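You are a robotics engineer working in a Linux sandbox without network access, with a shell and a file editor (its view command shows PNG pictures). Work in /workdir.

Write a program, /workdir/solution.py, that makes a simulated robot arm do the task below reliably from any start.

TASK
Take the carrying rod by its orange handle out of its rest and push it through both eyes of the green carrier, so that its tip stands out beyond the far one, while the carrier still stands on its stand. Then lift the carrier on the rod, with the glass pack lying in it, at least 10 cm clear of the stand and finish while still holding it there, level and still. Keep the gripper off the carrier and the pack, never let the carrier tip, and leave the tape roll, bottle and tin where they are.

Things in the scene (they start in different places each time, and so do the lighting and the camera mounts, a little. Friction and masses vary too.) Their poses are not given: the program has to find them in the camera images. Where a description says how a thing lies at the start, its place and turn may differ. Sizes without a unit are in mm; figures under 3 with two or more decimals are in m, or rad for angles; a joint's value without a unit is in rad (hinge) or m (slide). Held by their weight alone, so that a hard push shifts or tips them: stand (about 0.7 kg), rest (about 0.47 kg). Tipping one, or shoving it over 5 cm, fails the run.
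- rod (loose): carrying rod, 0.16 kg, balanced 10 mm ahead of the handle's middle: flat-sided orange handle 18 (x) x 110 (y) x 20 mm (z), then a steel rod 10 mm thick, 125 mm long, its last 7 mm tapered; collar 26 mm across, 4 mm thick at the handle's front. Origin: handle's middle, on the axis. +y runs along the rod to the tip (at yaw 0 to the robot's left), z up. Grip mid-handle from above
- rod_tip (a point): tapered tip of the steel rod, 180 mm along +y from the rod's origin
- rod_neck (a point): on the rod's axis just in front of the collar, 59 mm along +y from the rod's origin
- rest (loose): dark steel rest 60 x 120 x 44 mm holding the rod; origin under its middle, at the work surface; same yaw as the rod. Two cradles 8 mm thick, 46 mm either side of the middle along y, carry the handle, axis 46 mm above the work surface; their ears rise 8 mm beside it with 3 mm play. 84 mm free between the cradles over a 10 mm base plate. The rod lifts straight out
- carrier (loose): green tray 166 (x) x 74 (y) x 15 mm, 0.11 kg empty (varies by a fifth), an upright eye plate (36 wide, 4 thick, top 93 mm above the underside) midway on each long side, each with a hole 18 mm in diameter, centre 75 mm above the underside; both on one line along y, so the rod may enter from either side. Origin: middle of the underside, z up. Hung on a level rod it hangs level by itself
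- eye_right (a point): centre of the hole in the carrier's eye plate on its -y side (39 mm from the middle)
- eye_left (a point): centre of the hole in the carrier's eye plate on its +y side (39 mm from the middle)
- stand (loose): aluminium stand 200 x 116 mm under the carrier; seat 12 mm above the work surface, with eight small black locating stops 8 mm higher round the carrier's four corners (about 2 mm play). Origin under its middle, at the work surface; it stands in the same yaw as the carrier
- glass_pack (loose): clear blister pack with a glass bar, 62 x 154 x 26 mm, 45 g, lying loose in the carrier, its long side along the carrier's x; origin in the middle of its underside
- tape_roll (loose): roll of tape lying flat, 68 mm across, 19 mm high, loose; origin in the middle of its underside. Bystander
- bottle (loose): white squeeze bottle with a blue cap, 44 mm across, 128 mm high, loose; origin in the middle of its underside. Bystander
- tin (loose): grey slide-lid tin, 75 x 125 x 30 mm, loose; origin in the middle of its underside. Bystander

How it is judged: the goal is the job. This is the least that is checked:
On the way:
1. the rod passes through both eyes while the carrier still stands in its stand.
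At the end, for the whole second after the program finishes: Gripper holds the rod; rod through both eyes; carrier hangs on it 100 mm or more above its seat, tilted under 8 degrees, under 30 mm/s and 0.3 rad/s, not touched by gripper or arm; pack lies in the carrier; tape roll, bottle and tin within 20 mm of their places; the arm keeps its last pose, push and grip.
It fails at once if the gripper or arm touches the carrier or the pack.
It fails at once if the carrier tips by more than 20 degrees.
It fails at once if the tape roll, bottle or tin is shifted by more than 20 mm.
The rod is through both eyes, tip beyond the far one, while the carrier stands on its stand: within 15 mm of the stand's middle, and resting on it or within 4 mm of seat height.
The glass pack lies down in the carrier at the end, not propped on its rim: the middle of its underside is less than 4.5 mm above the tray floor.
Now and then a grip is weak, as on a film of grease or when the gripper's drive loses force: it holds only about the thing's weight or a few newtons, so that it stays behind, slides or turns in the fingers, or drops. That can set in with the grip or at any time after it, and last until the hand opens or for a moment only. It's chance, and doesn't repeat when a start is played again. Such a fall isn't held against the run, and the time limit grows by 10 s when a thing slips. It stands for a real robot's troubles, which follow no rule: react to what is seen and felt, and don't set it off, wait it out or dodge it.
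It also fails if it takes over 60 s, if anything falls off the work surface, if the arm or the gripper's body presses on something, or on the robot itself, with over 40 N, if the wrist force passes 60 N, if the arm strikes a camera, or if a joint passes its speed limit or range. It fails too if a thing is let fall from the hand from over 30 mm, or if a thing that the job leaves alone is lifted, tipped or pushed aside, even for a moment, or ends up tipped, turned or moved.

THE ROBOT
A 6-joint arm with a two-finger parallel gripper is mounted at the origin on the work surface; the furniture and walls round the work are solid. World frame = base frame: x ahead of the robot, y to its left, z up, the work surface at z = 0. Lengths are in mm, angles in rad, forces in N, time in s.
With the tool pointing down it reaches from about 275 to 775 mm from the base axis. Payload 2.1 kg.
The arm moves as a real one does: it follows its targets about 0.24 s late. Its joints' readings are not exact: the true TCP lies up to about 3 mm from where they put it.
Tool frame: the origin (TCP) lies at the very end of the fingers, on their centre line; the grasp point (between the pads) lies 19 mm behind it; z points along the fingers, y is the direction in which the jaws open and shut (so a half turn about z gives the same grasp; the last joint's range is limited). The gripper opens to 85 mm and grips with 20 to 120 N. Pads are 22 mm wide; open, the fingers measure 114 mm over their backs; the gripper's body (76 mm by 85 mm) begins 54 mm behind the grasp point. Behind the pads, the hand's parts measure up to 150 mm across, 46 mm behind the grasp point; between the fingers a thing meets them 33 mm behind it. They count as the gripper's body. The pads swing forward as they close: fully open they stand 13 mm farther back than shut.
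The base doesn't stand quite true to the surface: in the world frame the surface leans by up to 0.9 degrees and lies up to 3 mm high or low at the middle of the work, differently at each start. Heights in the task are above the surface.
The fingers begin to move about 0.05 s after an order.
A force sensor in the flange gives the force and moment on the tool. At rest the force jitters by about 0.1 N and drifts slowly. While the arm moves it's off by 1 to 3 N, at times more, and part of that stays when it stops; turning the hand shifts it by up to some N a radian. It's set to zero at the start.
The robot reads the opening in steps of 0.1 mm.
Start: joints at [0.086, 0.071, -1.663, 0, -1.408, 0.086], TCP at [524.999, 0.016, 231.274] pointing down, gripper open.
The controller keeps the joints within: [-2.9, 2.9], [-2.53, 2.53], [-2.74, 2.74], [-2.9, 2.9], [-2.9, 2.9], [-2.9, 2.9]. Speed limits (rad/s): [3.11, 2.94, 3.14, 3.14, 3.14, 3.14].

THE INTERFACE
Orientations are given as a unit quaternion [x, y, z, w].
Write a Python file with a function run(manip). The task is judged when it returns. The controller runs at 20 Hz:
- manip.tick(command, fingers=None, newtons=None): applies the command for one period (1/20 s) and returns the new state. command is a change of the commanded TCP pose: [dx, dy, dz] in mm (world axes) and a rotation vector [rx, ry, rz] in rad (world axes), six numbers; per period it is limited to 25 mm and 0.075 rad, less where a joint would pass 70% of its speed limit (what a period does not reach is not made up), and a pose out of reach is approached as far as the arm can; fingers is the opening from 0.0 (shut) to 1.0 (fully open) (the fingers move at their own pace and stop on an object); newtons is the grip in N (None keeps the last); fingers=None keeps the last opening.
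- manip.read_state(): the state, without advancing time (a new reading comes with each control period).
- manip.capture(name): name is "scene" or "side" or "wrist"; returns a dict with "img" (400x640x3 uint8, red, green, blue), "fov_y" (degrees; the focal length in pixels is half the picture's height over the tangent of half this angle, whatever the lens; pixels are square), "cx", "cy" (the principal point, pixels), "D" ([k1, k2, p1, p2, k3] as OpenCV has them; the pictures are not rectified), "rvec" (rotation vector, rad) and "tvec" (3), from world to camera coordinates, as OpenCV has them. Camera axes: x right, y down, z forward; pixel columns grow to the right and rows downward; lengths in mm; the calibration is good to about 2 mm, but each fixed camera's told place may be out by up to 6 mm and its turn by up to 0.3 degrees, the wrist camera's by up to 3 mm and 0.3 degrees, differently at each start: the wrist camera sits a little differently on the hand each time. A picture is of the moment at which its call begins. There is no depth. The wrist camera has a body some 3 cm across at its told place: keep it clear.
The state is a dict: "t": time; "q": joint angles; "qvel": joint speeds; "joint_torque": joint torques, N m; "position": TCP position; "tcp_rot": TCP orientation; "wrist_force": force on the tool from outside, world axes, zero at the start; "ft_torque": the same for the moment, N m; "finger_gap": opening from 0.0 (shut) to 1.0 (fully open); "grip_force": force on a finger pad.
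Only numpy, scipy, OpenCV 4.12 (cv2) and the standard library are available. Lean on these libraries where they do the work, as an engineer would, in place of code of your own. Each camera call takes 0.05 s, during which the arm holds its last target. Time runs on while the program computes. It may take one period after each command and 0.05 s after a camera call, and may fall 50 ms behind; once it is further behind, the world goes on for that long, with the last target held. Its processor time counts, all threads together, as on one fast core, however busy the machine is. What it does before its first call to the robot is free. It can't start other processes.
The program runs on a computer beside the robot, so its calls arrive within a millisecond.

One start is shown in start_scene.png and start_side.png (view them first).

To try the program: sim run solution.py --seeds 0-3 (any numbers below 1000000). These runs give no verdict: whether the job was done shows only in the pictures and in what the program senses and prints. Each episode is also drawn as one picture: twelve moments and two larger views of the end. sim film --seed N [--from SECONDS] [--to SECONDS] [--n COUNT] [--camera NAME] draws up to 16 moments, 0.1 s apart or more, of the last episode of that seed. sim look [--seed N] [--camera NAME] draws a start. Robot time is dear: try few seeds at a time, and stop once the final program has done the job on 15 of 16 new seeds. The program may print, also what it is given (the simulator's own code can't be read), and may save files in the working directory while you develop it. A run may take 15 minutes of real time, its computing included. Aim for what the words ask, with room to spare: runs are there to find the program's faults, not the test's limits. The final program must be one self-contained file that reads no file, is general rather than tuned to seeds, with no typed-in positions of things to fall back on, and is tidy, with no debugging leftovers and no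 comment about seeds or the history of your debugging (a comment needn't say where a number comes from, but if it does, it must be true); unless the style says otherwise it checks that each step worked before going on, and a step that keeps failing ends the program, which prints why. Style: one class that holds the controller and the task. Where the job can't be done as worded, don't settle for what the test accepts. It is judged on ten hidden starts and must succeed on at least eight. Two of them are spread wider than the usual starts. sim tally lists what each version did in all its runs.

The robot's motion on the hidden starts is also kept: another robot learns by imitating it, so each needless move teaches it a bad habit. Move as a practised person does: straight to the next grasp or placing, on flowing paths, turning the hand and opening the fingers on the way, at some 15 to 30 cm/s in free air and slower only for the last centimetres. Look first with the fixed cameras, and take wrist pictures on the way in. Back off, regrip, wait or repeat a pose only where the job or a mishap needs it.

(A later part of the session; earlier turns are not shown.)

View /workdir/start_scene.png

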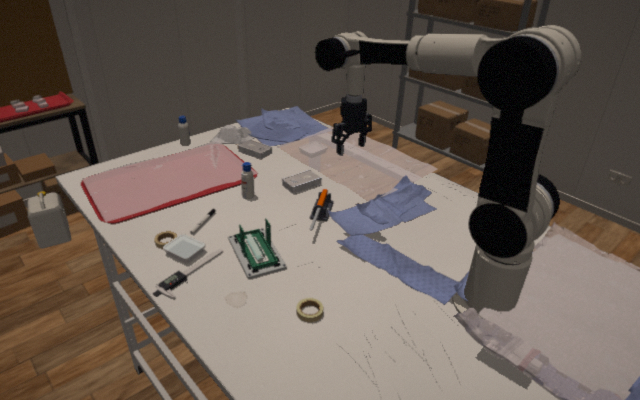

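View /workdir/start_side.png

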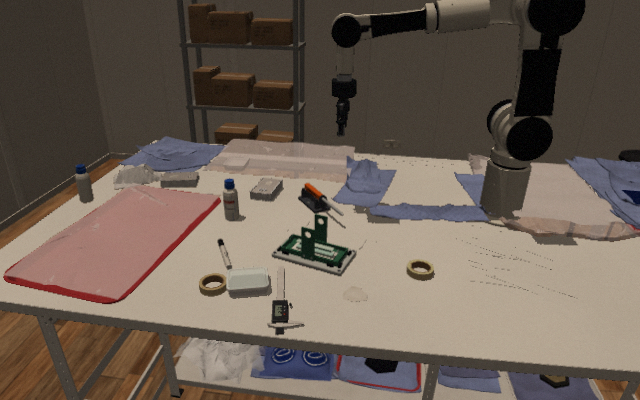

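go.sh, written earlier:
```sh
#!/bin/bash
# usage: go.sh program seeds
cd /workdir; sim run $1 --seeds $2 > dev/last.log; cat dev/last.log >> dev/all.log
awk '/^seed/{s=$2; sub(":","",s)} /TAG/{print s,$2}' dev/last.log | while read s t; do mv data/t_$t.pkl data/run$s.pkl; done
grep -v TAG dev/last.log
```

```bash
cd /workdir; cat > solution.py <<'E'
"""Threads the carrying rod through both eyes of the carrier and lifts the carrier on it.

Rod and carrier are found by colour in the fixed cameras. Their outlines are then fitted to all
pictures at once, together with the errors of the camera mounts, as wrist pictures come in on the
way to the grasp. From the grasp on, the wrist camera watches the rod in the fingers.

Lengths are in mm and angles in rad; poses are 4 x 4 matrices.
"""
from types import SimpleNamespace

import cv2
import numpy as np
from numpy.linalg import inv, norm, solve
from scipy.interpolate import BSpline
from scipy.spatial.transform import Rotation

# The things.
ROD_HEIGHT = 46.0           # the rod's axis above the surface, in the rest
BALANCE, NECK, TIP = 10.0, 59.0, 180.0      # along the rod from the handle's middle
SEAT = 12.0                 # the carrier's underside above the surface
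EYE_HEIGHT = 75.0           # above the carrier's underside
EYE_FACE = 41.0             # an eye plate's outer face from the carrier's middle

# The robot.
PERIOD = 0.05
MAX_SHIFT, MAX_TURN = 24.0, 0.074           # per period
MIN_REACH, MAX_REACH = 280.0, 770.0
MAX_HAND_YAW = 2.7          # from the arm's own direction
STROKE = 85.0
PAD_DEPTH = 19.0            # the grasp point behind the TCP
CAMERAS = {"scene": 3.5, "side": 3.5, "wrist": 1.7}     # expected error of each told place

# The job.
GRIP = 100.0
OPEN, SHUT = 0.55, 0.0
FREE_SPEED, NEAR_SPEED, LOAD_SPEED = 220.0, 70.0, 35.0
SLOW_ZONE = 15.0            # length of a path's slow start or end
ACCELERATION, TURN_SPEED = 700.0, 1.15
BEFORE, THROUGH = -EYE_FACE - 18, EYE_FACE + 26         # the tip along the line of the eyes
LIFT = 135.0
ATTEMPTS = 4

# Expected error, in pixels, of one edge point and of a picture as a whole.
EDGE_NOISE, PICTURE_NOISE = 0.7, 0.25


# ---------------------------------------------------------------------------------- geometry

def pose(position=(0, 0, 0), rotvec=(0, 0, 0)):
    T = np.eye(4)
    T[:3, :3] = cv2.Rodrigues(np.array(rotvec, float))[0]
    T[:3, 3] = position
    return T


def rotvec_of(T):
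    return Rotation.from_matrix(T[:3, :3]).as_rotvec()


def apply(T, points):
    return np.asarray(points, float) @ T[:3, :3].T + T[:3, 3]


def difference(A, B):
    """Shift and turn from A to B, in A's axes."""
    D = inv(A) @ B
    return np.r_[D[:3, 3], rotvec_of(D)]


def raised(T, height):
    return pose((0, 0, height)) @ T


def turned(T, turn):
    """T turned about its own origin by the rotation of `turn`, in world axes."""
    result = T.copy()
    result[:3, :3] = turn[:3, :3] @ T[:3, :3]
    return result


def levelled(T, height):
    return pose((*T[:2, 3], height), (0, 0, np.arctan2(-T[0, 1], T[1, 1])))


def lattice(xs, ys, zs):
    return np.stack(np.meshgrid(xs, ys, zs, indexing="ij"), -1).reshape(-1, 3).astype(float)


def ring(radius, y, z=0.0):
    angles = np.linspace(0, 2 * np.pi, 32, endpoint=False)
    return np.c_[radius * np.cos(angles), np.full(32, y), z + radius * np.sin(angles)]


def rounded_box(half_sizes, radius):
    ball = lattice(*[np.arange(-2, 3)] * 3)
    ball = ball[np.abs(ball).max(1) == 2]
    ball *= radius / norm(ball, axis=1, keepdims=True)
    corners = lattice(*[(radius - h, h - radius) for h in half_sizes])
    return (corners[:, None] + ball).reshape(-1, 3)


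def box_distance(points, box):
    """Least distance from the points to an upright box given by its corners."""
    return norm(points - np.clip(points, box.min(0), box.max(0)), axis=1).min()


# Convex parts, each as its vertices in the frame of its thing.
HANDLE = rounded_box((9, 55, 10), 3.5)
COLLAR_BACK = ring(13, NECK - 4)
COLLAR = np.r_[COLLAR_BACK, ring(13, NECK)]
SHAFT = np.r_[ring(5, NECK), ring(5, TIP - 7), ring(2.5, TIP)]
TRAY = lattice((-83, 83), (-37, 37), (0, 15))
PLATES = [lattice((-18, 18), (37 * s, EYE_FACE * s), (0, 93)) for s in (-1, 1)]
EYES = [[ring(9, y * s, EYE_HEIGHT) for y in (37, EYE_FACE)] for s in (-1, 1)]

HALF_TURN = pose(rotvec=(0, 0, np.pi))
DOWN = pose(rotvec=(np.pi, 0, 0))
# The tool in the rod's frame: above the balance point, with the camera on the tip's side.
GRASP = pose((0, BALANCE, -PAD_DEPTH), (0, 0, np.pi / 2)) @ DOWN


# ------------------------------------------------------------------------------------- paths

def coordinates(T):
    """A hand pose as position, yaw, pitch and roll, the yaw counted as the last joint turns."""
    angles = Rotation.from_matrix((T @ DOWN)[:3, :3]).as_euler("ZYX")
    angles[0] = np.unwrap([np.arctan2(T[1, 3], T[0, 3]), angles[0]])[1]
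    return np.r_[T[:3, 3], angles]


def hand_pose(point):
    return pose(point[:3], Rotation.from_euler("ZYX", point[3:]).as_rotvec()) @ DOWN


def reachable(T):
    x, y, _, yaw, _, _ = coordinates(T)
    return MIN_REACH < np.hypot(x, y) < MAX_REACH and abs(yaw - np.arctan2(y, x)) < MAX_HAND_YAW


def spline(controls):
    """Smooth curve over 0..1 from the first hand pose to the last, rounding those between."""
    degree = min(2, len(controls) - 1)
    knots = np.r_[[0] * degree, np.linspace(0, 1, len(controls) - degree + 1), [1] * degree]
    return BSpline(knots, [coordinates(T) for T in controls], degree)


def schedule(curve, speed, start_speed, end_speed):
    """The curve's parameter at the end of each control period."""
    u = np.linspace(0, 1, 200)
    steps = np.diff(curve(u), axis=0)
    lengths = 1e-6 + np.maximum(norm(steps[:, :3], axis=1),
                                norm(steps[:, 3:], axis=1) * FREE_SPEED / TURN_SPEED)
    done = np.cumsum(lengths) - lengths / 2
    for distance, slow in ((done, start_speed), (lengths.sum() - done, end_speed)):
        run_up = slow ** 2 / (2 * ACCELERATION) + np.maximum(distance - SLOW_ZONE, 0)
        speed = np.minimum(speed, np.sqrt(2 * ACCELERATION * np.minimum(distance, run_up)))
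    times = np.r_[0, np.cumsum(lengths / speed)]
    return np.interp(np.linspace(0, times[-1], int(times[-1] / PERIOD) + 2)[1:], times, u)


# ------------------------------------------------------------------------------------ pictures

def green(rgb):
    """How much white-balanced colours look like the carrier, 0 to 1."""
    r, g, b = np.moveaxis(rgb, -1, 0)
    return np.clip(np.minimum(g - r, 3 * (g - b)) / (g + r + 20) / 0.25, 0, 1)


def orange(rgb):
    """How much white-balanced colours look like the handle, 0 to 1."""
    r, g, b = np.moveaxis(rgb, -1, 0)
    chroma = np.minimum(r - b, np.minimum(2.5 * (r - g), 6 * (g - b)))
    return np.clip(chroma / (r + b + 30) / 0.45, 0, 1)


def project(view, points):
    """Pixels of points in the camera's frame; points far out of view stay out of the picture."""
    xy = points[:, :2] / np.maximum(points[:, 2:], 1.0)
    r2 = np.minimum((xy ** 2).sum(1, keepdims=True), 2.0)
    k1, k2, p1, p2, k3 = view.D
    xy = xy * (1 + r2 * (k1 + r2 * (k2 + r2 * k3)) + 2 * xy @ [[p2], [p1]]) + r2 * [p2, p1]
    return xy * view.focal + view.centre


def in_picture(view, pixels, margin):
    return np.all((pixels >= margin) & (pixels < view.size - 1 - margin), axis=-1)


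def sample(image, pixels):
    """Bilinear samples at a 2-D array of pixels; zero outside the picture."""
    return cv2.remap(image, pixels.astype(np.float32), None, cv2.INTER_LINEAR)


def camera(poses, view):
    """World to camera, corrected for the mount's error and for the arm's error in direction."""
    if view.name != "wrist":
        return poses[view.name] @ view.T
    return poses["wrist"] @ view.T @ view.hand @ inv(turned(view.hand, poses["arm"]))


# -------------------------------------------------------------------------------- rough search

def top_view(views, maps, xs, ys, z):
    """What the views' colour maps show on the horizontal plane at height z."""
    grid = lattice(xs, ys, [z])
    return np.array([sample(m, project(v, apply(v.T, grid)).reshape(len(xs), len(ys), 2))
                     for v, m in zip(views, maps)])


def search(views, colour, inside, outside, heights, blob):
    """Rough level pose of a thing with `colour` at the points `inside` but not `outside`."""
    maps = [colour(cv2.GaussianBlur(v.image, (3, 3), 0)) for v in views]
    spots = [np.maximum(cv2.blur(m, (blob, blob)) - cv2.blur(m, (3 * blob, 3 * blob)), 0)
             for m in map(np.square, maps)]
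    xs, ys = np.arange(100, 850, 8.0), np.arange(-700, 700, 8.0)
    votes = np.array([top_view(views, spots, xs, ys, z + np.median(inside[:, 2])).prod(0)
                      for z in heights])
    k, i, j = np.unravel_index(votes.argmax(), votes.shape)

    cell, half, span = 2.0, 80, 24
    offsets = cell * np.arange(-half, half + 1)
    points = np.r_[inside, outside]
    weights = [1 / len(inside)] * len(inside) + [-1 / len(outside)] * len(outside)
    layers = {z: top_view(views, maps, xs[i] + offsets, ys[j] + offsets, heights[k] + z).mean(0)
              for z in set(points[:, 2])}
    yaws = np.radians(np.arange(-90, 90, 4))
    scores = np.zeros((len(yaws), 2 * span + 1, 2 * span + 1), np.float32)
    for score, yaw in zip(scores, yaws):
        cells = np.rint(apply(pose(rotvec=(0, 0, yaw)), points) / cell).astype(int) + half - span
        for (u, v, _), z, weight in zip(cells.tolist(), points[:, 2], weights):
            score += weight * layers[z][u:u + 2 * span + 1, v:v + 2 * span + 1]
    n, u, v = np.unravel_index(scores.argmax(), scores.shape)
    return pose((xs[i] + cell * (u - span), ys[j] + cell * (v - span), heights[k]), (0, 0, yaws[n]))


def find_carrier(views):
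    along = np.linspace(-78, 78, 9)
    inside = np.r_[lattice(along, (-33, 33), [12]), lattice((-78, 78), (-16, 0, 16), [12]),
                   lattice((-13, 0, 13), (-39, 39), (50, 88))]
    outside = np.r_[lattice(along, (-48, 48), [12]), lattice((-94, 94), (-25, 0, 25), [12]),
                    lattice((-27, 27), (-39, 39), [88])]
    return search(views[:2], green, inside, outside, [SEAT], 31)


def find_rod(views, heights):
    along = np.linspace(-50, 50, 11)
    outside = np.r_[lattice((-18, 18), along[::2], [0]), lattice((-4, 4), (-66, 66), [0])]
    handle = search(views[:2], orange, lattice((-4, 4), along, [0]), outside, heights, 7)
    wobbles = [pose(rotvec=(0, 0, yaw)) for yaw in np.linspace(-0.12, 0.12, 7)]
    return max((handle, handle @ HALF_TURN), key=lambda rod: sum(
        max(shaft_contrast(v, v.T @ rod @ wobble) for wobble in wobbles) for v in views))


def shaft_contrast(view, T):
    """How clearly the picture shows a bar where the rod's pose T in the camera puts the shaft."""
    axis = apply(T, lattice([0], np.linspace(NECK + 15, TIP - 10, 24), [0]))
    pixels = project(view, axis)
    seen = in_picture(view, pixels, 10)
    if seen.sum() < 8:
        return 0.0
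    normal = (pixels[-1] - pixels[0])[::-1] * [1, -1]
    radius = 5 * view.focal / axis[seen, 2, None, None] * normal / norm(normal)
    across = pixels[seen, None] + np.linspace(-2, 2, 13)[:, None] * radius
    profile = np.median(sample(view.image, across), axis=0)
    return np.minimum(*(norm(profile[3:-3] - profile[end], axis=1) for end in (0, -1))).max()


# ------------------------------------------------------------------------------- outline fitting

def outline(view, T, part):
    """Points along the outline of a convex part whose pose in the camera is T."""
    pixels = project(view, apply(T, part))
    hull = cv2.convexHull(pixels.astype(np.float32), returnPoints=False).ravel()
    loop = np.r_[hull, hull[0]]
    sides = np.diff(pixels[loop], axis=0)
    lengths = norm(sides, axis=1) + 1e-9
    normals = np.c_[sides[:, 1], -sides[:, 0]] / lengths[:, None]
    arc = np.r_[0, np.cumsum(lengths)]
    at = np.linspace(0, arc[-1], int(np.clip(arc[-1] / 1.5, 4, 110)), endpoint=False)
    points = np.transpose([np.interp(at, arc, values) for values in part[loop].T])
    offsets = (pixels[hull] * normals).sum(1)
    return SimpleNamespace(points=points, pixels=project(view, apply(T, points)),
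                           normals=normals[np.searchsorted(arc, at, side="right") - 1],
                           distance=lambda p: (p @ normals.T - offsets).max(1))


def carrier_edges(view, T):
    """The carrier's visible edges, as groups of (points, outward normals, colour)."""
    tray = outline(view, T, TRAY)
    plates = [outline(view, T, plate) for plate in PLATES]
    free = np.all([plate.distance(tray.pixels) > 2 for plate in plates], axis=0)
    edges = [(tray.points[free], tray.normals[free])]
    for plate, other, eye in zip(plates, plates[::-1], EYES):
        free = (other.distance(plate.pixels) > 2) & (plate.points[:, 2] > 18)
        edges.append((plate.points[free], plate.normals[free]))
        rims = [outline(view, T, rim) for rim in eye]
        for rim, twin in zip(rims, rims[::-1]):
            free = ((twin.distance(rim.pixels) < 0) & (other.distance(rim.pixels) > 2)
                    & (twin.distance(rim.pixels - 2 * rim.normals) < 0))
            edges.append((rim.points[free], -rim.normals[free]))
    return [(*map(np.concatenate, zip(*edges)), green)]


def rod_edges(view, T):
    """The rod's visible edges, as groups of (points, outward normals, colour)."""
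    handle, back, collar, shaft = (outline(view, T, part)
                                   for part in (HANDLE, COLLAR_BACK, COLLAR, SHAFT))
    points, normals = handle.points, handle.normals
    if inv(T)[1, 3] > NECK - 4:         # seen from the front, the collar hides the handle's end
        free = collar.distance(handle.pixels) > 1
        border = (handle.distance(back.pixels) < -0.5) & (back.points[:, 2] > 0)
        points = np.r_[points[free], back.points[border]]
        normals = np.r_[normals[free], -back.normals[border]]
    bare = collar.distance(shaft.pixels) > 2
    rim = (handle.distance(collar.pixels) > 2) & (shaft.distance(collar.pixels) > 2)
    return [(points, normals, orange), (shaft.points[bare], shaft.normals[bare], None),
            (collar.points[rim], collar.normals[rim], None)]


def match_edges(view, T, edges, reach):
    """Finds the edges in the picture, within `reach` pixels of where T puts them.

    Returns the matches (points, normals, pixels) and the share of coloured edge points found.
    Steel is easily taken for a shadow, so it only counts in the wrist camera's last pixels.
    """
    close_up = view.name == "wrist"
    steps = np.arange(-np.ceil(reach) - 2, np.ceil(reach) + 2.1, 0.5)
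    found, share = [np.empty((0, 7))], 0.0
    for points, normals, colour in edges:
        pixels = project(view, apply(T, points))
        seen = in_picture(view, pixels, steps[-1] + 1)
        if seen.sum() < 5 or not (colour or (close_up and reach <= 3)):
            continue
        points, normals, pixels = points[seen], normals[seen], pixels[seen]
        across = pixels[:, None] + steps[:, None] * normals[:, None]
        along = (normals[:, ::-1] * [1, -1])[:, None]
        rgb = sum(sample(view.image, across + k * along) for k in (-0.8, 0, 0.8)) / 3
        slope = norm(rgb[:, 2:] - rgb[:, :-2], axis=2)
        before, here, after = slope[:, 2:-4], slope[:, 3:-3], slope[:, 4:-2]
        score = np.sqrt(here) * ((here >= before) & (here > after) & (here > 10))
        if colour:
            likeness = colour(rgb)
            inner, outer = likeness[:, :-8], likeness[:, 8:]
            least = max(0.3 * np.percentile(inner.max(1), 70), 0.2 if close_up else 0.05)
            score *= (inner - outer) * (inner > least + 1.2 * outer)
        score *= np.exp(-0.5 * (steps[4:-4] / reach) ** 2)
        best = np.arange(len(points)), score.argmax(1)
        a, b, c = before[best], here[best], after[best]
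        shift = steps[4:-4][best[1]] + 0.25 * (c - a) / np.maximum(2 * b - a - c, 1e-6)
        good = score[best] > 0
        found.append(np.c_[points, normals, pixels + shift[:, None] * normals][good])
        if colour:
            share = good.mean()
    return np.split(np.concatenate(found), [3, 5], axis=1), share


def edge_equations(view, T, matches, scale):
    """Robust normal equations of edge matches, for the thing's twist and the camera's."""
    points, normals, pixels = matches
    P = apply(T, points)
    error = ((project(view, P) - pixels) * normals).sum(1)
    a = np.c_[normals, -(normals * P[:, :2]).sum(1) / P[:, 2]] * view.focal / P[:, 2:]
    b = a @ T[:3, :3]
    J = np.c_[b, np.cross(points, b), a, np.cross(P, a), error]
    weight = 1 / (1 + (error / scale) ** 2) ** 2 / EDGE_NOISE ** 2
    # A picture may be shifted a little as a whole, and its edges swollen: eliminate both.
    N = np.c_[normals, np.ones(len(points))] * PICTURE_NOISE
    JW, NW = J.T * weight, N.T * weight
    H = JW @ J - JW @ N @ solve(NW @ N + np.eye(3), NW @ J)
    return H[:12, :12], H[:12, 12]


def adjust(poses, free, ties, seen):
    """One Gauss-Newton step on the poses named in `free`.

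    A tie (parent, child, pose, sigmas) says where one thing is expected in the frame of another.
    """
    size = 6 * len(poses)
    slot = dict(zip(poses, np.eye(size).reshape(-1, 6, size)))
    H, g = np.zeros((size, size)), np.zeros(size)

    def adjoint(T):
        R = T[:3, :3]
        return np.block([[R, np.cross(T[:3, 3], R.T).T], [np.zeros((3, 3)), R]])

    for parent, child, expected, sigmas in ties:
        relative = inv(poses[parent]) @ poses[child]
        J = (slot[child] - adjoint(inv(relative)) @ slot[parent]) / np.reshape(sigmas, (6, 1))
        H += J.T @ J
        g += J.T @ (difference(expected, relative) / sigmas)
    for s in seen:
        if s.share > 0.4:
            C = camera(poses, s.view)
            h, b = edge_equations(s.view, C @ poses[s.thing], s.matches, 0.7 * s.reach)
            J = np.r_[slot[s.thing], slot[s.view.name]]
            if s.view.name == "wrist":
                J[6:] -= adjoint(C @ pose(s.view.hand[:3, 3]))[:, 3:] @ slot["arm"][3:]
            H += J.T @ h @ J
            g += J.T @ b
    F = np.concatenate([slot[name] for name in free])
    for name, twist in zip(free, -solve(F @ H @ F.T, F @ g).reshape(-1, 6)):
        poses[name] = poses[name] @ pose(twist[:3], twist[3:])


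def fit(poses, free, ties, views, things, reaches, earlier=()):
    """Fits the free poses to the things' outlines in the views and to the earlier sightings.

    Returns the new sightings.
    """
    fresh = [SimpleNamespace(view=view, thing=thing) for view in views for thing in things]
    for reach in reaches:
        for s in fresh:
            T = camera(poses, s.view) @ poses[s.thing]
            edges = (carrier_edges if s.thing == "carrier" else rod_edges)(s.view, T)
            s.reach = reach if s.view.name == "wrist" else np.clip(reach / 3, 1.5, 4)
            s.matches, s.share = match_edges(s.view, T, edges, s.reach)
        adjust(poses, free, ties, [*earlier, *fresh])
    return fresh


# ---------------------------------------------------------------------------------- the task

class CarrierLift:
    """The controller and the task. Each step returns what went wrong, or None if it worked."""

    def __init__(self, manip):
        self.manip = manip
        self.state = manip.read_state()
        self.poses = {name: np.eye(4) for name in ("world", "arm", *CAMERAS)}
        self.commanded = self.tcp
        self.periods = 0
        self.gains = {}         # each camera's white balance
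        self.mount = None       # tool to wrist camera, as told
        self.wrist_view = None  # the latest wrist picture
        self.free, self.ties, self.seen = [], [], []    # the joint fit of the scene
        self.rest = None        # the rod's pose in its rest
        self.hold = None        # the rod's pose in the tool
        self.hold_seen = None   # the same as one wrist picture has it, to tell slips by

    def run(self):
        self.survey()
        self.approach()
        for attempt in range(1, ATTEMPTS + 1):
            trouble = self.grip() or self.carry() or self.thread() or self.lift()
            if not trouble:
                print("Done: the carrier hangs level and still on the rod.")
                return
            print(f"Attempt {attempt}: {trouble}.")
            self.put_down()
            if attempt < ATTEMPTS:
                self.find_again()
        raise RuntimeError(f"{ATTEMPTS} attempts failed")

    # ------------------------------------------------------------------------------ motion

    @property
    def tcp(self):
        told = pose(self.state["position"], Rotation.from_quat(self.state["tcp_rot"]).as_rotvec())
        return turned(told, self.poses["arm"])

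    @property
    def target(self):
        return turned(self.commanded, self.poses["arm"])

    def tick(self, target=None, fingers=None):
        """One control period towards the target."""
        goal = self.commanded if target is None else turned(target, inv(self.poses["arm"]))
        shift, turn = (goal - self.commanded)[:3, 3], rotvec_of(goal @ inv(self.commanded))
        step = np.r_[shift, turn] / max(1, norm(shift) / MAX_SHIFT, norm(turn) / MAX_TURN)
        self.state = self.manip.tick(step, fingers, GRIP)
        self.commanded = pose(step[:3]) @ turned(self.commanded, pose(rotvec=step[3:]))
        self.periods += 1

    def travel(self, route, speed=FREE_SPEED, start_speed=FREE_SPEED, end_speed=FREE_SPEED,
               fingers=None, within=2.0):
        """Moves along the poses that route() gives, which may change on the way.

        Yields after each period, true when a picture is due, until the arm is `within` of the end.
        """
        start, begun = self.target, self.periods
        steps = schedule(spline([start, *route()]), speed, start_speed, end_speed)
        while (period := self.periods - begun) < len(steps) + 15:
            if period > len(steps) and norm((self.tcp - self.target)[:3, 3]) < within:
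                return
            point = spline([start, *route()])(steps[min(period, len(steps) - 1)])
            self.tick(hand_pose(point), fingers)
            yield period % 5 == 3 and period > 5

    def move(self, route, **options):
        for _ in self.travel(lambda: route, **options):
            pass

    def halt(self):
        """Takes the target, which runs ahead of the arm, back to where the arm is."""
        here = self.tcp
        for _ in range(4):
            self.tick(here)

    def presses(self, force_before, limit):
        return self.state["wrist_force"][2] - force_before > limit

    # ----------------------------------------------------------------------------- sensing

    def look(self, name):
        shot = self.manip.capture(name)
        self.periods += 1
        image = shot["img"].astype(np.float32)
        height, width = image.shape[:2]
        if name not in self.gains:      # most of the bright pixels show the white work surface
            pixels = image[::6, ::6].reshape(-1, 3)
            bright = pixels[pixels[:, 1] >= np.percentile(pixels[:, 1], 72)]
            self.gains[name] = np.diag(170 / np.median(bright, axis=0))
        view = SimpleNamespace(
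            name=name, image=cv2.transform(image, self.gains[name]), size=np.array([width, height]),
            T=pose(np.ravel(shot["tvec"]), np.ravel(shot["rvec"])), D=np.ravel(shot["D"]),
            focal=height / 2 / np.tan(np.radians(shot["fov_y"]) / 2),
            centre=np.array([shot["cx"], shot["cy"]]))
        if name == "wrist":
            if self.mount is None:
                self.mount = view.T @ self.tcp
            view.hand = inv(view.T) @ self.mount
            # The gripper fills the picture below the fingertips.
            view.size[1] = project(view, apply(self.mount, [(12, 0, 0)]))[0, 1]
            self.wrist_view = view
        return view

    def survey(self):
        """Finds rod and carrier with all cameras, and starts the joint fit of the scene."""
        poses, first = self.poses, self.rest is None
        views = [self.look(name) for name in CAMERAS]
        poses["carrier"] = find_carrier(views)
        poses["rod"] = find_rod(views, [ROD_HEIGHT] if first else np.arange(11, 70, 12))
        self.free, self.ties = ["rod", "carrier"], []
        if first:       # rest and stand share one surface, which is nearly level
            in_rest = levelled(inv(poses["carrier"]) @ poses["rod"], ROD_HEIGHT - SEAT)
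            self.ties.append(("carrier", "rod", in_rest, (30, 30, 0.3, 0.002, 0.002, 0.3)))
            self.expect("carrier", (30, 30, 3, 0.009, 0.009, 0.3))
            for name, error in {**CAMERAS, "arm": 1.0}.items():
                self.free.append(name)
                self.expect(name, [error] * 3 + [0.003] * 3)
        else:
            self.expect("rod", (30, 30, 15, 0.3, 0.05, 0.3))
            self.expect("carrier", (30, 30, 8, 0.05, 0.05, 0.3))
        things = ("rod", "carrier")
        fit(poses, self.free, self.ties, views[:2], things, (12, 12))
        self.seen = fit(poses, self.free, self.ties, views, things, (16, 12, 6, 4, 2))
        for thing in things:
            if sum(s.share > 0.5 for s in self.seen if s.thing == thing) < (1 if first else 2):
                raise RuntimeError(f"the {thing} is not to be seen, or lies overturned")

    def expect(self, name, sigmas):
        self.ties.append(("world", name, self.poses[name], sigmas))

    def refine(self, things):
        """Adds a wrist picture to the joint fit."""
        view = self.look("wrist")
        self.seen += fit(self.poses, self.free, self.ties, [view], things, (10, 4, 2), self.seen)

    def track(self, view, thing, expected, sigmas, reaches=(10, 4, 3, 2)):
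        """A thing's pose in one picture, near the expected one, and the share of edges found."""
        poses = {**self.poses, thing: expected}
        seen, = fit(poses, [thing], [("world", thing, expected, sigmas)], [view], [thing], reaches)
        return poses[thing], seen.share

    def rod_in_hand(self, view, expected, freedom=1.0, **options):
        """The rod's pose in the tool; between flat pads it can only slide and pitch."""
        hand = turned(view.hand, self.poses["arm"])
        sigmas = (0.02, 5 * freedom, 3 * freedom, 0.06 * freedom, 0.0003, 0.0003)
        rod, share = self.track(view, "rod", hand @ expected, sigmas, **options)
        return inv(hand) @ rod, share

    def carrier_on_rod(self, expected):
        """The carrier's pose in the rod's frame in the last wrist picture, and the share found."""
        rod = self.pictured_rod()
        carrier, share = self.track(self.wrist_view, "carrier", rod @ expected,
                                    (5, 5, 5, 0.05, 0.05, 0.05))
        return inv(rod) @ carrier, share

    def pictured_rod(self):
        return turned(self.wrist_view.hand, self.poses["arm"]) @ self.hold

    def holding(self):
        return 13 < self.state["finger_gap"] * STROKE < 23

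    def slipped(self, picture_due):
        """Whether the fingers feel, or the wrist camera shows, that the grip has given way."""
        if not self.holding() or self.state["grip_force"] < GRIP / 4:
            return True
        if not picture_due:
            return False
        hold, share = self.rod_in_hand(self.look("wrist"), self.hold_seen)
        marks = [(0, NECK, 0), (0, TIP, 0)]
        neck, tip = norm(apply(hold, marks) - apply(self.hold_seen, marks), axis=1)
        return share < 0.6 or neck > 1.6 or tip > 8

    def measure_hold(self):
        """Finds the rod in the fingers after a slip; false if it is not there."""
        view = self.look("wrist")
        pivot = pose((0, BALANCE, 0))
        for pitch in (0, -0.2, 0.2, -0.4, 0.4, -0.6, -0.8):
            guess = self.hold_seen @ pivot @ pose(rotvec=(pitch, 0, 0)) @ inv(pivot)
            guess, _ = self.rod_in_hand(view, guess, 2.0, reaches=(30, 15, 6, 3, 3))
            hold, share = self.rod_in_hand(view, guess)
            if share > 0.85 and self.holding():
                self.hold, self.hold_seen = hold @ inv(self.hold_seen) @ self.hold, hold
                return True
        return False

    # ---------------------------------------------------------------------------- planning

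    def grasp_pose(self):
        """The hand at the handle, with the fingertips clear of the surface if the rod is on it."""
        hand = self.poses["rod"] @ GRASP
        if self.rest is None:
            return hand
        return raised(hand, max(0, 3.5 - ROD_HEIGHT - (inv(self.rest) @ hand)[2, 3]))

    def on_line(self, depth):
        """The hand with the rod on the line of the eyes, its tip `depth` past the middle."""
        return self.poses["carrier"] @ pose((0, depth - TIP, EYE_HEIGHT)) @ inv(self.hold)

    def tip(self):
        """The rod's tip from the point midway between the eyes, in the carrier's axes."""
        rod = inv(self.poses["carrier"]) @ self.tcp @ self.hold
        return apply(rod, (0, TIP, 0)) - (0, 0, EYE_HEIGHT)

    def glancing(self, hand):
        """The hand leant just enough for its camera to take in the carrier."""
        carrier = self.poses["carrier"]
        marks = apply(carrier, [(0, 0, 70), (-60, 0, 0), (60, 0, 0)])
        axis = np.cross(carrier[:3, 3] - hand[:3, 3], (0, 0, 1))
        for lean in np.arange(0, 0.46, 0.05):
            leant = turned(hand, pose(rotvec=lean * axis / norm(axis)))
            pixels = project(self.wrist_view, apply(self.mount @ inv(leant), marks))
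            if in_picture(self.wrist_view, pixels, 20).all():
                break
        return leant

    def way_to_eyes(self, start):
        """The shortest of a few ways from a grasp to the near eye that clears the carrier."""
        carrier, goal = self.poses["carrier"], self.on_line(BEFORE)
        climb = max(goal[2, 3] - start[2, 3], 35)
        out, up = raised(start, climb - 22), raised(start, climb)
        depth = apply(inv(carrier) @ up @ self.hold, (0, TIP, 0))[1]
        back = pose(carrier[:3, 1] * min(0, BEFORE - 10 - depth)) @ up
        lead_in = self.on_line(np.clip(depth, BEFORE - 25, BEFORE - 5))
        rod = apply(self.hold, lattice([0], np.linspace(-55, TIP, 24), [0]))
        fingers = lattice((-12, 12), (-30, 30), (0, -40))
        for way in ([out, up, lead_in], [out, up, back, lead_in],
                    [out, raised(up, 70), raised(lead_in, 70), lead_in]):
            hands = map(hand_pose, spline([start, *way, goal])(np.linspace(0.25, 1, 30)))
            swept = np.concatenate([apply(inv(carrier) @ T, np.r_[rod, fingers]) for T in hands])
            if box_distance(swept, np.concatenate(PLATES)) > 16:
                break
        return way

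    # ------------------------------------------------------------------------------- steps

    def approach(self):
        """Goes to the handle in one sweep, taking wrist pictures of rod and carrier on the way."""
        if not reachable(self.grasp_pose()):
            raise RuntimeError("the handle is out of reach")
        start, goal = coordinates(self.target), coordinates(self.grasp_pose())
        midway = self.glancing(hand_pose(start + (goal - start) * (0.5, 0.5, 0.1, 0.45, 0, 0)))
        self.descend(lambda grasp: [midway, raised(grasp, 90), raised(grasp, 45), grasp])

    def descend(self, route):
        force = self.state["wrist_force"][2]
        for due in self.travel(lambda: route(self.grasp_pose()), end_speed=NEAR_SPEED,
                               fingers=OPEN, within=4.0):
            height = (self.tcp - self.grasp_pose())[2, 3]
            if height > 60:
                force = self.state["wrist_force"][2]
            elif self.presses(force, 10):
                self.halt()
                break
            if due:
                self.refine(("rod", "carrier") if height > 120 else ("rod",))

    def grip(self):
        """Shuts the fingers, and learns how the rod lies in them."""
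        poses, gaps = self.poses, []
        while len(gaps) < 5 or (len(gaps) < 25 and np.ptp(gaps[-2:]) > 0.15):
            self.tick(fingers=SHUT)
            gaps.append(self.state["finger_gap"] * STROKE)
        if self.holding():
            # The pads centre the rod and turn it their way; its height and pitch stay.
            poses["held"] = self.tcp @ inv(GRASP)
            self.free.append("held")
            self.expect("held", (0.2, 30, 30, 0.3, 0.003, 0.002))
            self.ties.append(("rod", "held", np.eye(4), (5, 0.5, 0.3, 0.002, 0.1, 0.1)))
            self.refine(["held"])
            self.hold = inv(self.tcp) @ poses["held"]
            self.hold_seen, _ = self.rod_in_hand(self.wrist_view, self.hold)
        if self.rest is None:
            self.rest = poses["rod"]
        return None if self.holding() else "the fingers missed the handle"

    def carry(self):
        """Lifts the rod out and brings its tip in front of the near eye."""
        if self.slipped(False):
            return "the grip is weak"

        def effort(carrier):
            hand = carrier @ pose((0, BEFORE - TIP, EYE_HEIGHT)) @ inv(self.hold)
            return not reachable(hand), abs(coordinates(hand)[3] - coordinates(self.target)[3])

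        carrier = self.poses["carrier"]
        self.poses["carrier"] = min((carrier, carrier @ HALF_TURN), key=effort)
        route = [*self.way_to_eyes(self.target), self.on_line(BEFORE)]
        for due in self.travel(lambda: route, start_speed=NEAR_SPEED, within=5.0):
            if self.slipped(due):
                self.halt()
                return "the rod slipped on the way to the carrier"
        return None

    def thread(self):
        """Pushes the rod through both eyes, checking at each that the carrier stays put."""
        def eye_position():
            seen, _ = self.track(self.look("scene"), "carrier", self.poses["carrier"],
                                 (0.3, 2, 2, 0.1, 0.002, 0.005), (9, 6, 4))
            return apply(inv(self.poses["carrier"]) @ seen, (0, 0, EYE_HEIGHT))

        untouched = eye_position()
        checks = [-EYE_FACE + 5, EYE_FACE + 1]
        for due in self.travel(lambda: [self.on_line(THROUGH)], NEAR_SPEED, within=4.0):
            if checks and self.tip()[1] > checks[0]:
                checks.pop(0)
                if norm(eye_position() - untouched) > 3.5:
                    self.halt()
                    return "the rod caught on an eye plate"
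            elif self.slipped(due):
                self.halt()
                return "the rod slipped in the eyes"
        if self.slipped(True):
            return "the rod slipped in the eyes"
        carrier, share = self.carrier_on_rod(inv(self.pictured_rod()) @ self.poses["carrier"])
        x, y, z = apply(carrier, (0, EYE_FACE, EYE_HEIGHT))
        if share < 0.5 or np.hypot(x, z) > 9 or y > TIP - 10:
            return "the rod is not through both eyes"
        self.poses["carrier"] = self.poses["carrier"] @ levelled(
            inv(self.poses["carrier"]) @ self.pictured_rod() @ carrier, 0)
        return None

    def lift(self):
        """Takes up the load in the middle of the eyes, so that it won't swing, and lifts it."""
        route = [raised(self.on_line(THROUGH), height) for height in (1, 3, LIFT)]
        for due in self.travel(lambda: route, 170.0, start_speed=LOAD_SPEED):
            if self.slipped(due):
                self.halt()
                return "the rod slipped under the load"
        return self.check_hanging()

    def check_hanging(self):
        """Checks that the carrier hangs high, level and, over half a swing, still."""
        expected, rolls = pose((0, TIP - THROUGH, -EYE_HEIGHT - 4)), []
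        while len(rolls) < 4 or np.ptp(rolls[-4:]) > 0.03:
            if len(rolls) > 100:
                raise RuntimeError("the carrier is lifted but keeps swinging")
            if self.slipped(True):
                return "the rod slipped under the load"
            on_rod, share = self.carrier_on_rod(expected)
            carrier = inv(self.poses["carrier"]) @ self.pictured_rod() @ on_rod
            if share < 0.5 or carrier[2, 3] < 110 or carrier[2, 2] < np.cos(0.1):
                return "the carrier does not hang level on the rod"
            rolls.append(rotvec_of(carrier)[1])
            self.tick()
        return None

    # ---------------------------------------------------------------------------- recovery

    def put_down(self):
        """If the rod is still in the fingers, frees it from the carrier and lays it in its rest."""
        if not self.holding() or not self.measure_hold():
            return
        route = []
        x, depth, _ = self.tip()
        if abs(x) < 15 and depth > -EYE_FACE - 5:
            self.move([self.on_line(depth - 3)], end_speed=LOAD_SPEED)
            if not self.measure_hold():
                return
            self.move([self.on_line(depth - 5), self.on_line(depth - 15), self.on_line(BEFORE)],
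                      speed=NEAR_SPEED, within=8.0)
            if not self.measure_hold():
                return
        seated = self.rest @ pose((0, 1.5, 0)) @ inv(self.hold)
        if norm((seated - self.tcp)[:2, 3]) > 10:
            way = self.way_to_eyes(seated)[::-1]
            left = norm((seated - self.tcp)[:2, 3])
            route = [T for T in way if norm((seated - T)[:2, 3]) < left + 10]
        force = self.state["wrist_force"][2]
        for _ in self.travel(lambda: [*route, seated], end_speed=LOAD_SPEED, within=1.0):
            if self.presses(force, 8):
                self.halt()
                break

    def find_again(self):
        """Opens the hand and brings it to the handle again, wherever the rod now lies."""
        for _ in range(6):
            self.tick(fingers=OPEN)
        in_rest = (3, 10, 0.3, 0.002, 0.002, 0.05)
        rod, share = self.track(self.look("wrist"), "rod", self.rest, in_rest, (20, 10, 4, 2))
        if share > 0.85:
            self.poses["rod"] = rod
            self.free, self.ties, self.seen = ["rod"], [("world", "rod", self.rest, in_rest)], []
            height = max(0, (self.target - self.grasp_pose())[2, 3])
            self.descend(lambda grasp: [raised(grasp, height), raised(grasp, height / 2), grasp])
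            return
        x, y, z, yaw, _, _ = coordinates(self.target)
        self.move([hand_pose(np.array([x, y, max(z, 210), yaw, 0, 0]))])
        self.survey()
        self.approach()


def run(manip):
    cv2.setNumThreads(1)
    try:
        CarrierLift(manip).run()
    except RuntimeError as error:
        print(f"Stopped: {error}.")
E
cat > dev/dbg.py <<'E'


_Base = CarrierLift
_f = lambda T: np.round(np.r_[T[:3, 3], np.degrees(rotvec_of(T))], 2)
class CarrierLift(_Base):
    dev = None
    def __init__(s, m):
        super().__init__(m); s.dev = []
    def survey(s):
        try: super().survey()
        finally: print('survey', _f(s.poses['rod']), _f(s.poses['carrier']), np.round([x.share for x in s.seen], 2))
    def grip(s):
        r = super().grip()
        print('grip t=%.2f' % s.state['t'], 'rod', _f(s.poses['rod']), 'car', _f(s.poses['carrier']), 'gap %.1f' % (85 * s.state['finger_gap']), 'F %.0f' % s.state['grip_force'])
        print('   wrist', _f(s.poses['wrist']), 'arm', _f(s.poses['arm'])[3:], 'carrier pts', [len(x.matches[0]) for x in s.seen if x.thing == 'carrier'])
        return r
    def rod_in_hand(s, view, expected, freedom=1.0, **o):
        h, sh = super().rod_in_hand(view, expected, freedom, **o)
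        if expected is s.hold_seen:
            mk = [(0, NECK, 0), (0, TIP, 0)]; d = norm(apply(h, mk) - apply(expected, mk), axis=1); s.dev.append([*d, -sh])
            if d[0] > 1.2 or d[1] > 6 or sh < .8: print('  hold t=%.2f' % s.state['t'], d.round(1), _f(inv(expected) @ h), round(sh, 2))
        return h, sh
    def track(s, view, thing, expected, sigmas, reaches=(10, 4, 3, 2)):
        T, sh = super().track(view, thing, expected, sigmas, reaches)
        if view.name == 'scene' and thing == 'carrier': print('  scene eye', (apply(inv(expected) @ T, (0, 0, 75)) - (0, 0, 75)).round(1), round(sh, 2), 'tip', s.tip().round(1))
        return T, sh
    def carrier_on_rod(s, e):
        T, sh = super().carrier_on_rod(e)
        print('  eyes t=%.2f' % s.state['t'], apply(T, [(0, -39, 75), (0, 39, 75)]).round(1).tolist(), _f(T)[3:], round(sh, 2)); return T, sh
    def measure_hold(s):
        r = super().measure_hold(); print('  measure t=%.2f' % s.state['t'], r, _f(GRASP @ s.hold), 'F %.1f gap %.1f' % (s.state['grip_force'], 85 * s.state['finger_gap'])); return r
    def run(s):
        try: super().run()
        finally:
            if s.dev: print('max dev', np.max(s.dev, axis=0).round(2))
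E
cat > dev/mk.sh <<'E'
cd /workdir; cat solution.py dev/dbg.py $1 dev/wrap.py > dev/try.py
E
sh dev/mk.sh; sed -i 's/m.Task/m._Base/' dev/t2.py; OMP_NUM_THREADS=1 python3 dev/t2.py && dev/go.sh dev/try.py 8-11
```

```text
0 0.25 [656.6   1.5  44.7   0.7   0.3  15.1] [525.7 266.   14.4   0.5   0.5 -19.5] [-0.3  0.7 -1.8 -0.  -0.1  0. ] [0.94 0.82 1.   0.99 1.   0.85]
1 0.25 [498.2 -12.2  45.    0.2   0.8  -2.3] [549.  326.4  11.4   0.3   0.8  18. ] [ 0.   0.5 -0.  -0.1 -0.1  0. ] [1.   0.86 1.   0.98 0.95 0.9 ]
2 0.24 [640.4  53.3  42.7   0.6  -0.1   9.8] [523.3 299.2  11.3   0.6   0.1 -16.6] [ 0.5  1.3 -0.6 -0.1  0.   0.1] [1.   0.89 1.   0.99 1.   0.85]
3 0.23 [663.8  11.4  45.2   0.2  -0.5   9.6] [585.7 284.2  11.7   0.2  -0.5   3.1] [-0.2  0.4  0.4 -0.1 -0.1  0.1] [1.   0.82 1.   0.89 1.   0.86]
4 0.25 [643.9 -24.4  45.4  -0.2   0.6 -18.9] [583.4 243.8  11.6  -0.2   0.6 -16.7] [-0.2  0.4  0.1 -0.1 -0.   0.1] [1.   0.87 0.94 0.96 1.   0.89]
5 0.23 [671.  -44.1  41.4   0.7   0.3  -6.5] [628.4 295.8  11.9   0.7   0.3  -8.9] [ 0.   0.   0.2 -0.1 -0.   0.2] [1.   0.82 0.81 0.91 1.   0.86]
6 0.19 [544.6  92.3  47.1   0.5   0.7  15. ] [493.8 339.9  15.2   0.3   0.7  -5.3] [ 0.4  0.8 -0.7 -0.2 -0.1 -0. ] [0.97 0.76 1.   0.97 1.   0.8 ]
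7 0.18 [477.6  23.6  43.1   0.8  -0.2  -4.6] [461.2 328.8  12.9   0.8  -0.2 -11. ] [-0.2  0.6 -0.5 -0.  -0.1  0. ] [0.95 0.7  0.92 0.89 1.   0.84]
8 0.18 [614.2 -24.7  44.8   0.1   0.3  18.4] [424.8 436.2  12.    0.1   0.3  11.4] [-0.4  0.3  0.7 -0.1 -0.1 -0. ] [0.85 0.78 0.96 0.93 1.   0.  ]
9 0.19 [500.8  95.5  42.5   0.4   0.9   7. ] [648.7 210.3   7.    0.4   0.8  10.9] [ 0.7  0.3  0.8 -0.1 -0.  -0. ] [1.   0.81 1.   0.83 1.   0.33]
10 0.2 [522.7 -81.5  44.    0.5   0.6   5.8] [554.3 161.9  11.6   0.3   0.7 -14.3] [ 0.1  0.5  0.4 -0.1  0.   0. ] [0.95 0.76 0.95 0.84 1.   0.82]
11 0.19 [549.7  22.8  42.3  -0.1   0.2   8. ] [397.6 201.7   8.2  -0.2   0.1 -19.1] [ 0.3  0.6  1.3 -0.1 -0.1  0.1] [1.   0.88 1.   0.94 1.   1.  ]
seed 8: ran (11.1 s, 0.05 s of it while the program computed)
  peaks (forces smoothed over 0.04 s; joint_speed as a share of its limit): {'wrist_N': 12.82, 'joint_speed': 0.45}
  printed:
    survey [614.15 -24.71  44.83   0.14   0.29  18.41] [424.83 436.23  12.03   0.07   0.28  11.36] [0.85 0.78 0.96 0.93 1.   0.  ]
    grip t=3.30 rod [615.24 -24.41  44.34   0.2    0.3   18.79] car [425.02 437.31  11.89   0.12   0.24  11.44] gap 16.3 F 98
       wrist [ 0.23 -1.01  1.75 -0.42 -0.21  0.05] arm [-0.35  0.06  0.22] carrier pts [131, 152, 0, 0, 22, 33, 15, 0, 0]
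      scene eye [-0.   0.1 -0.3] 0.78 tip [  0.9 -63.1   1.5]
      scene eye [-0.   0.2 -0.3] 0.8 tip [  0.2 -33.2   0.5]
      scene eye [ 0.   0.  -0.3] 0.74 tip [ 0.3 46.1  0.6]
      eyes t=7.60 [[-1.7, 76.2, 0.2], [-1.6, 154.2, -0.0]] [-0.18  0.25 -0.11] 0.75
      eyes t=9.35 [[-0.6, 74.1, -1.9], [-0.5, 152.1, -2.0]] [-0.11 -0.75 -0.02] 0.96
      eyes t=9.50 [[-0.6, 74.0, -1.9], [-0.6, 152.0, -2.1]] [-0.14 -0.67  0.  ] 0.96
      eyes t=9.60 [[-0.7, 74.0, -1.7], [-0.6, 152.0, -2.0]] [-0.17 -0.43 -0.02] 0.97
      eyes t=9.70 [[-0.7, 74.0, -1.8], [-0.6, 152.0, -2.0]] [-0.12 -0.29 -0.02] 0.96
    Done: the carrier hangs level and still on the rod.
    max dev [ 0.94  0.71 -1.  ]
seed 9: ran (11.12 s, 0.07 s of it while the program computed)
  peaks (forces smoothed over 0.04 s; joint_speed as a share of its limit): {'wrist_N': 16.38, 'joint_speed': 0.45}
  printed:
    survey [500.78  95.53  42.55   0.37   0.87   6.98] [648.68 210.27   7.02   0.38   0.81  10.86] [1.   0.81 1.   0.83 1.   0.33]
    grip t=3.12 rod [500.25  94.12  45.08  -0.22   0.84   7.2 ] car [648.77 208.8    8.61  -0.34   0.7   11.03] gap 16.3 F 98
       wrist [ 2.47  0.04  2.01  0.03 -0.38  0.07] arm [-0.22 -0.11 -0.07] carrier pts [111, 95, 74, 59, 27, 30, 32, 40]
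      scene eye [-0.  -0.7  0. ] 0.8 tip [ -3.6 -61.3   0.1]
      scene eye [-0.  -0.8 -0. ] 0.83 tip [  0.2 -33.2   0.4]
      scene eye [ 0.  -0.8  0.2] 0.85 tip [ 0.2 46.1  0.3]
      eyes t=7.58 [[-0.4, 77.9, 2.0], [-0.2, 155.9, 2.0]] [ 0.05 -0.2  -0.12] 0.76
      eyes t=9.43 [[0.1, 74.2, -1.7], [0.2, 152.2, -2.2]] [-0.31 -0.35 -0.07] 0.97
      eyes t=9.53 [[0.1, 74.2, -1.6], [0.2, 152.2, -2.1]] [-0.33 -0.3  -0.07] 0.97
      eyes t=9.62 [[0.1, 74.2, -1.6], [0.2, 152.2, -2.0]] [-0.35 -0.29 -0.07] 0.97
      eyes t=9.72 [[0.1, 74.2, -1.6], [0.2, 152.2, -2.0]] [-0.35 -0.3  -0.06] 0.97
    Done: the carrier hangs level and still on the rod.
    max dev [ 0.36  1.27 -0.9 ]
seed 10: ran (9.95 s, 0.1 s of it while the program computed)
  peaks (forces smoothed over 0.04 s; joint_speed as a share of its limit): {'wrist_N': 15.16, 'joint_speed': 0.47}
  printed:
    survey [522.66 -81.5   44.     0.48   0.64   5.83] [554.32 161.94  11.6    0.32   0.69 -14.26] [0.95 0.76 0.95 0.84 1.   0.82]
    grip t=3.15 rod [524.36 -84.57  46.02   0.26   0.66   5.91] car [555.52 159.25  12.95   0.06   0.65 -14.12] gap 16.3 F 98
       wrist [-1.33  1.26  2.65 -0.1  -0.13  0.07] arm [-0.17 -0.11  0.08] carrier pts [92, 113, 224, 249, 258, 166, 112, 9]
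      scene eye [0.  0.1 0.5] 0.78 tip [ -1.6 -61.7   2. ]
      scene eye [0.  0.1 0.6] 0.73 tip [  0.2 -33.2   0.5]
      scene eye [ 0.  -0.2  0.5] 0.75 tip [ 0.3 46.2  0.6]
      eyes t=6.45 [[-0.1, 76.7, -0.8], [-0.1, 154.7, -0.8]] [0.06 0.26 0.02] 0.97
      eyes t=8.20 [[0.4, 74.0, -4.8], [0.5, 152.0, -4.7]] [ 0.05  0.52 -0.06] 0.96
      eyes t=8.35 [[0.3, 74.0, -4.9], [0.4, 152.0, -4.8]] [ 0.06  0.65 -0.05] 0.96
      eyes t=8.45 [[0.3, 74.0, -4.8], [0.4, 152.0, -4.7]] [ 0.05  0.72 -0.05] 0.95
      eyes t=8.55 [[0.3, 74.0, -4.8], [0.4, 152.0, -4.8]] [ 0.06  0.67 -0.05] 0.95
    Done: the carrier hangs level and still on the rod.
    max dev [ 1.15  1.89 -1.  ]
seed 11: ran (11.08 s, 0.08 s of it while the program computed)
  peaks (forces smoothed over 0.04 s; joint_speed as a share of its limit): {'wrist_N': 15.29, 'joint_speed': 0.37}
  printed:
    survey [549.74  22.85  42.35  -0.12   0.18   8.03] [397.62 201.72   8.18  -0.17   0.1  -19.09] [1.   0.88 1.   0.94 1.   1.  ]
    grip t=3.13 rod [550.98  23.74  40.84  -0.07  -0.28   7.86] car [397.74 202.2    5.59   0.15  -0.52 -17.81] gap 16.5 F 98
       wrist [ 1.81  1.71  3.25 -0.07 -0.11 -0.16] arm [-0.24 -0.13 -0.11] carrier pts [114, 134, 28, 38, 85, 89, 87, 38]
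      scene eye [-0.   0.7  0.2] 0.86 tip [  2.3 -59.8   0.7]
      scene eye [-0.   0.5  0.3] 0.88 tip [ -0.2 -33.1  -0. ]
      scene eye [-0.   0.6  0.4] 0.79 tip [ 0.2 46.2  0.2]
      eyes t=7.53 [[0.2, 78.1, 2.6], [2.6, 156.1, 1.8]] [-0.6  -0.13 -1.74] 0.76
      eyes t=9.38 [[-0.1, 74.8, -1.7], [0.5, 152.8, -2.1]] [-0.33  0.42 -0.42] 0.97
      eyes t=9.48 [[-0.1, 74.8, -1.7], [0.5, 152.8, -2.1]] [-0.3   1.01 -0.48] 0.98
      eyes t=9.58 [[-0.1, 74.8, -1.7], [0.5, 152.8, -2.1]] [-0.3   1.31 -0.48] 0.97
      eyes t=9.68 [[-0.1, 74.8, -1.7], [0.5, 152.8, -2.1]] [-0.3   1.11 -0.48] 0.98
    Done: the carrier hangs level and still on the rod.
    max dev [ 0.39  1.81 -1.  ]
seed 8 drawn, picture: /workdir/pics/film_18_8.png
seed 9 drawn, picture: /workdir/pics/film_18_9.png
seed 10 drawn, picture: /workdir/pics/film_18_10.png
seed 11 drawn, picture: /workdir/pics/film_18_11.png
4 run
```

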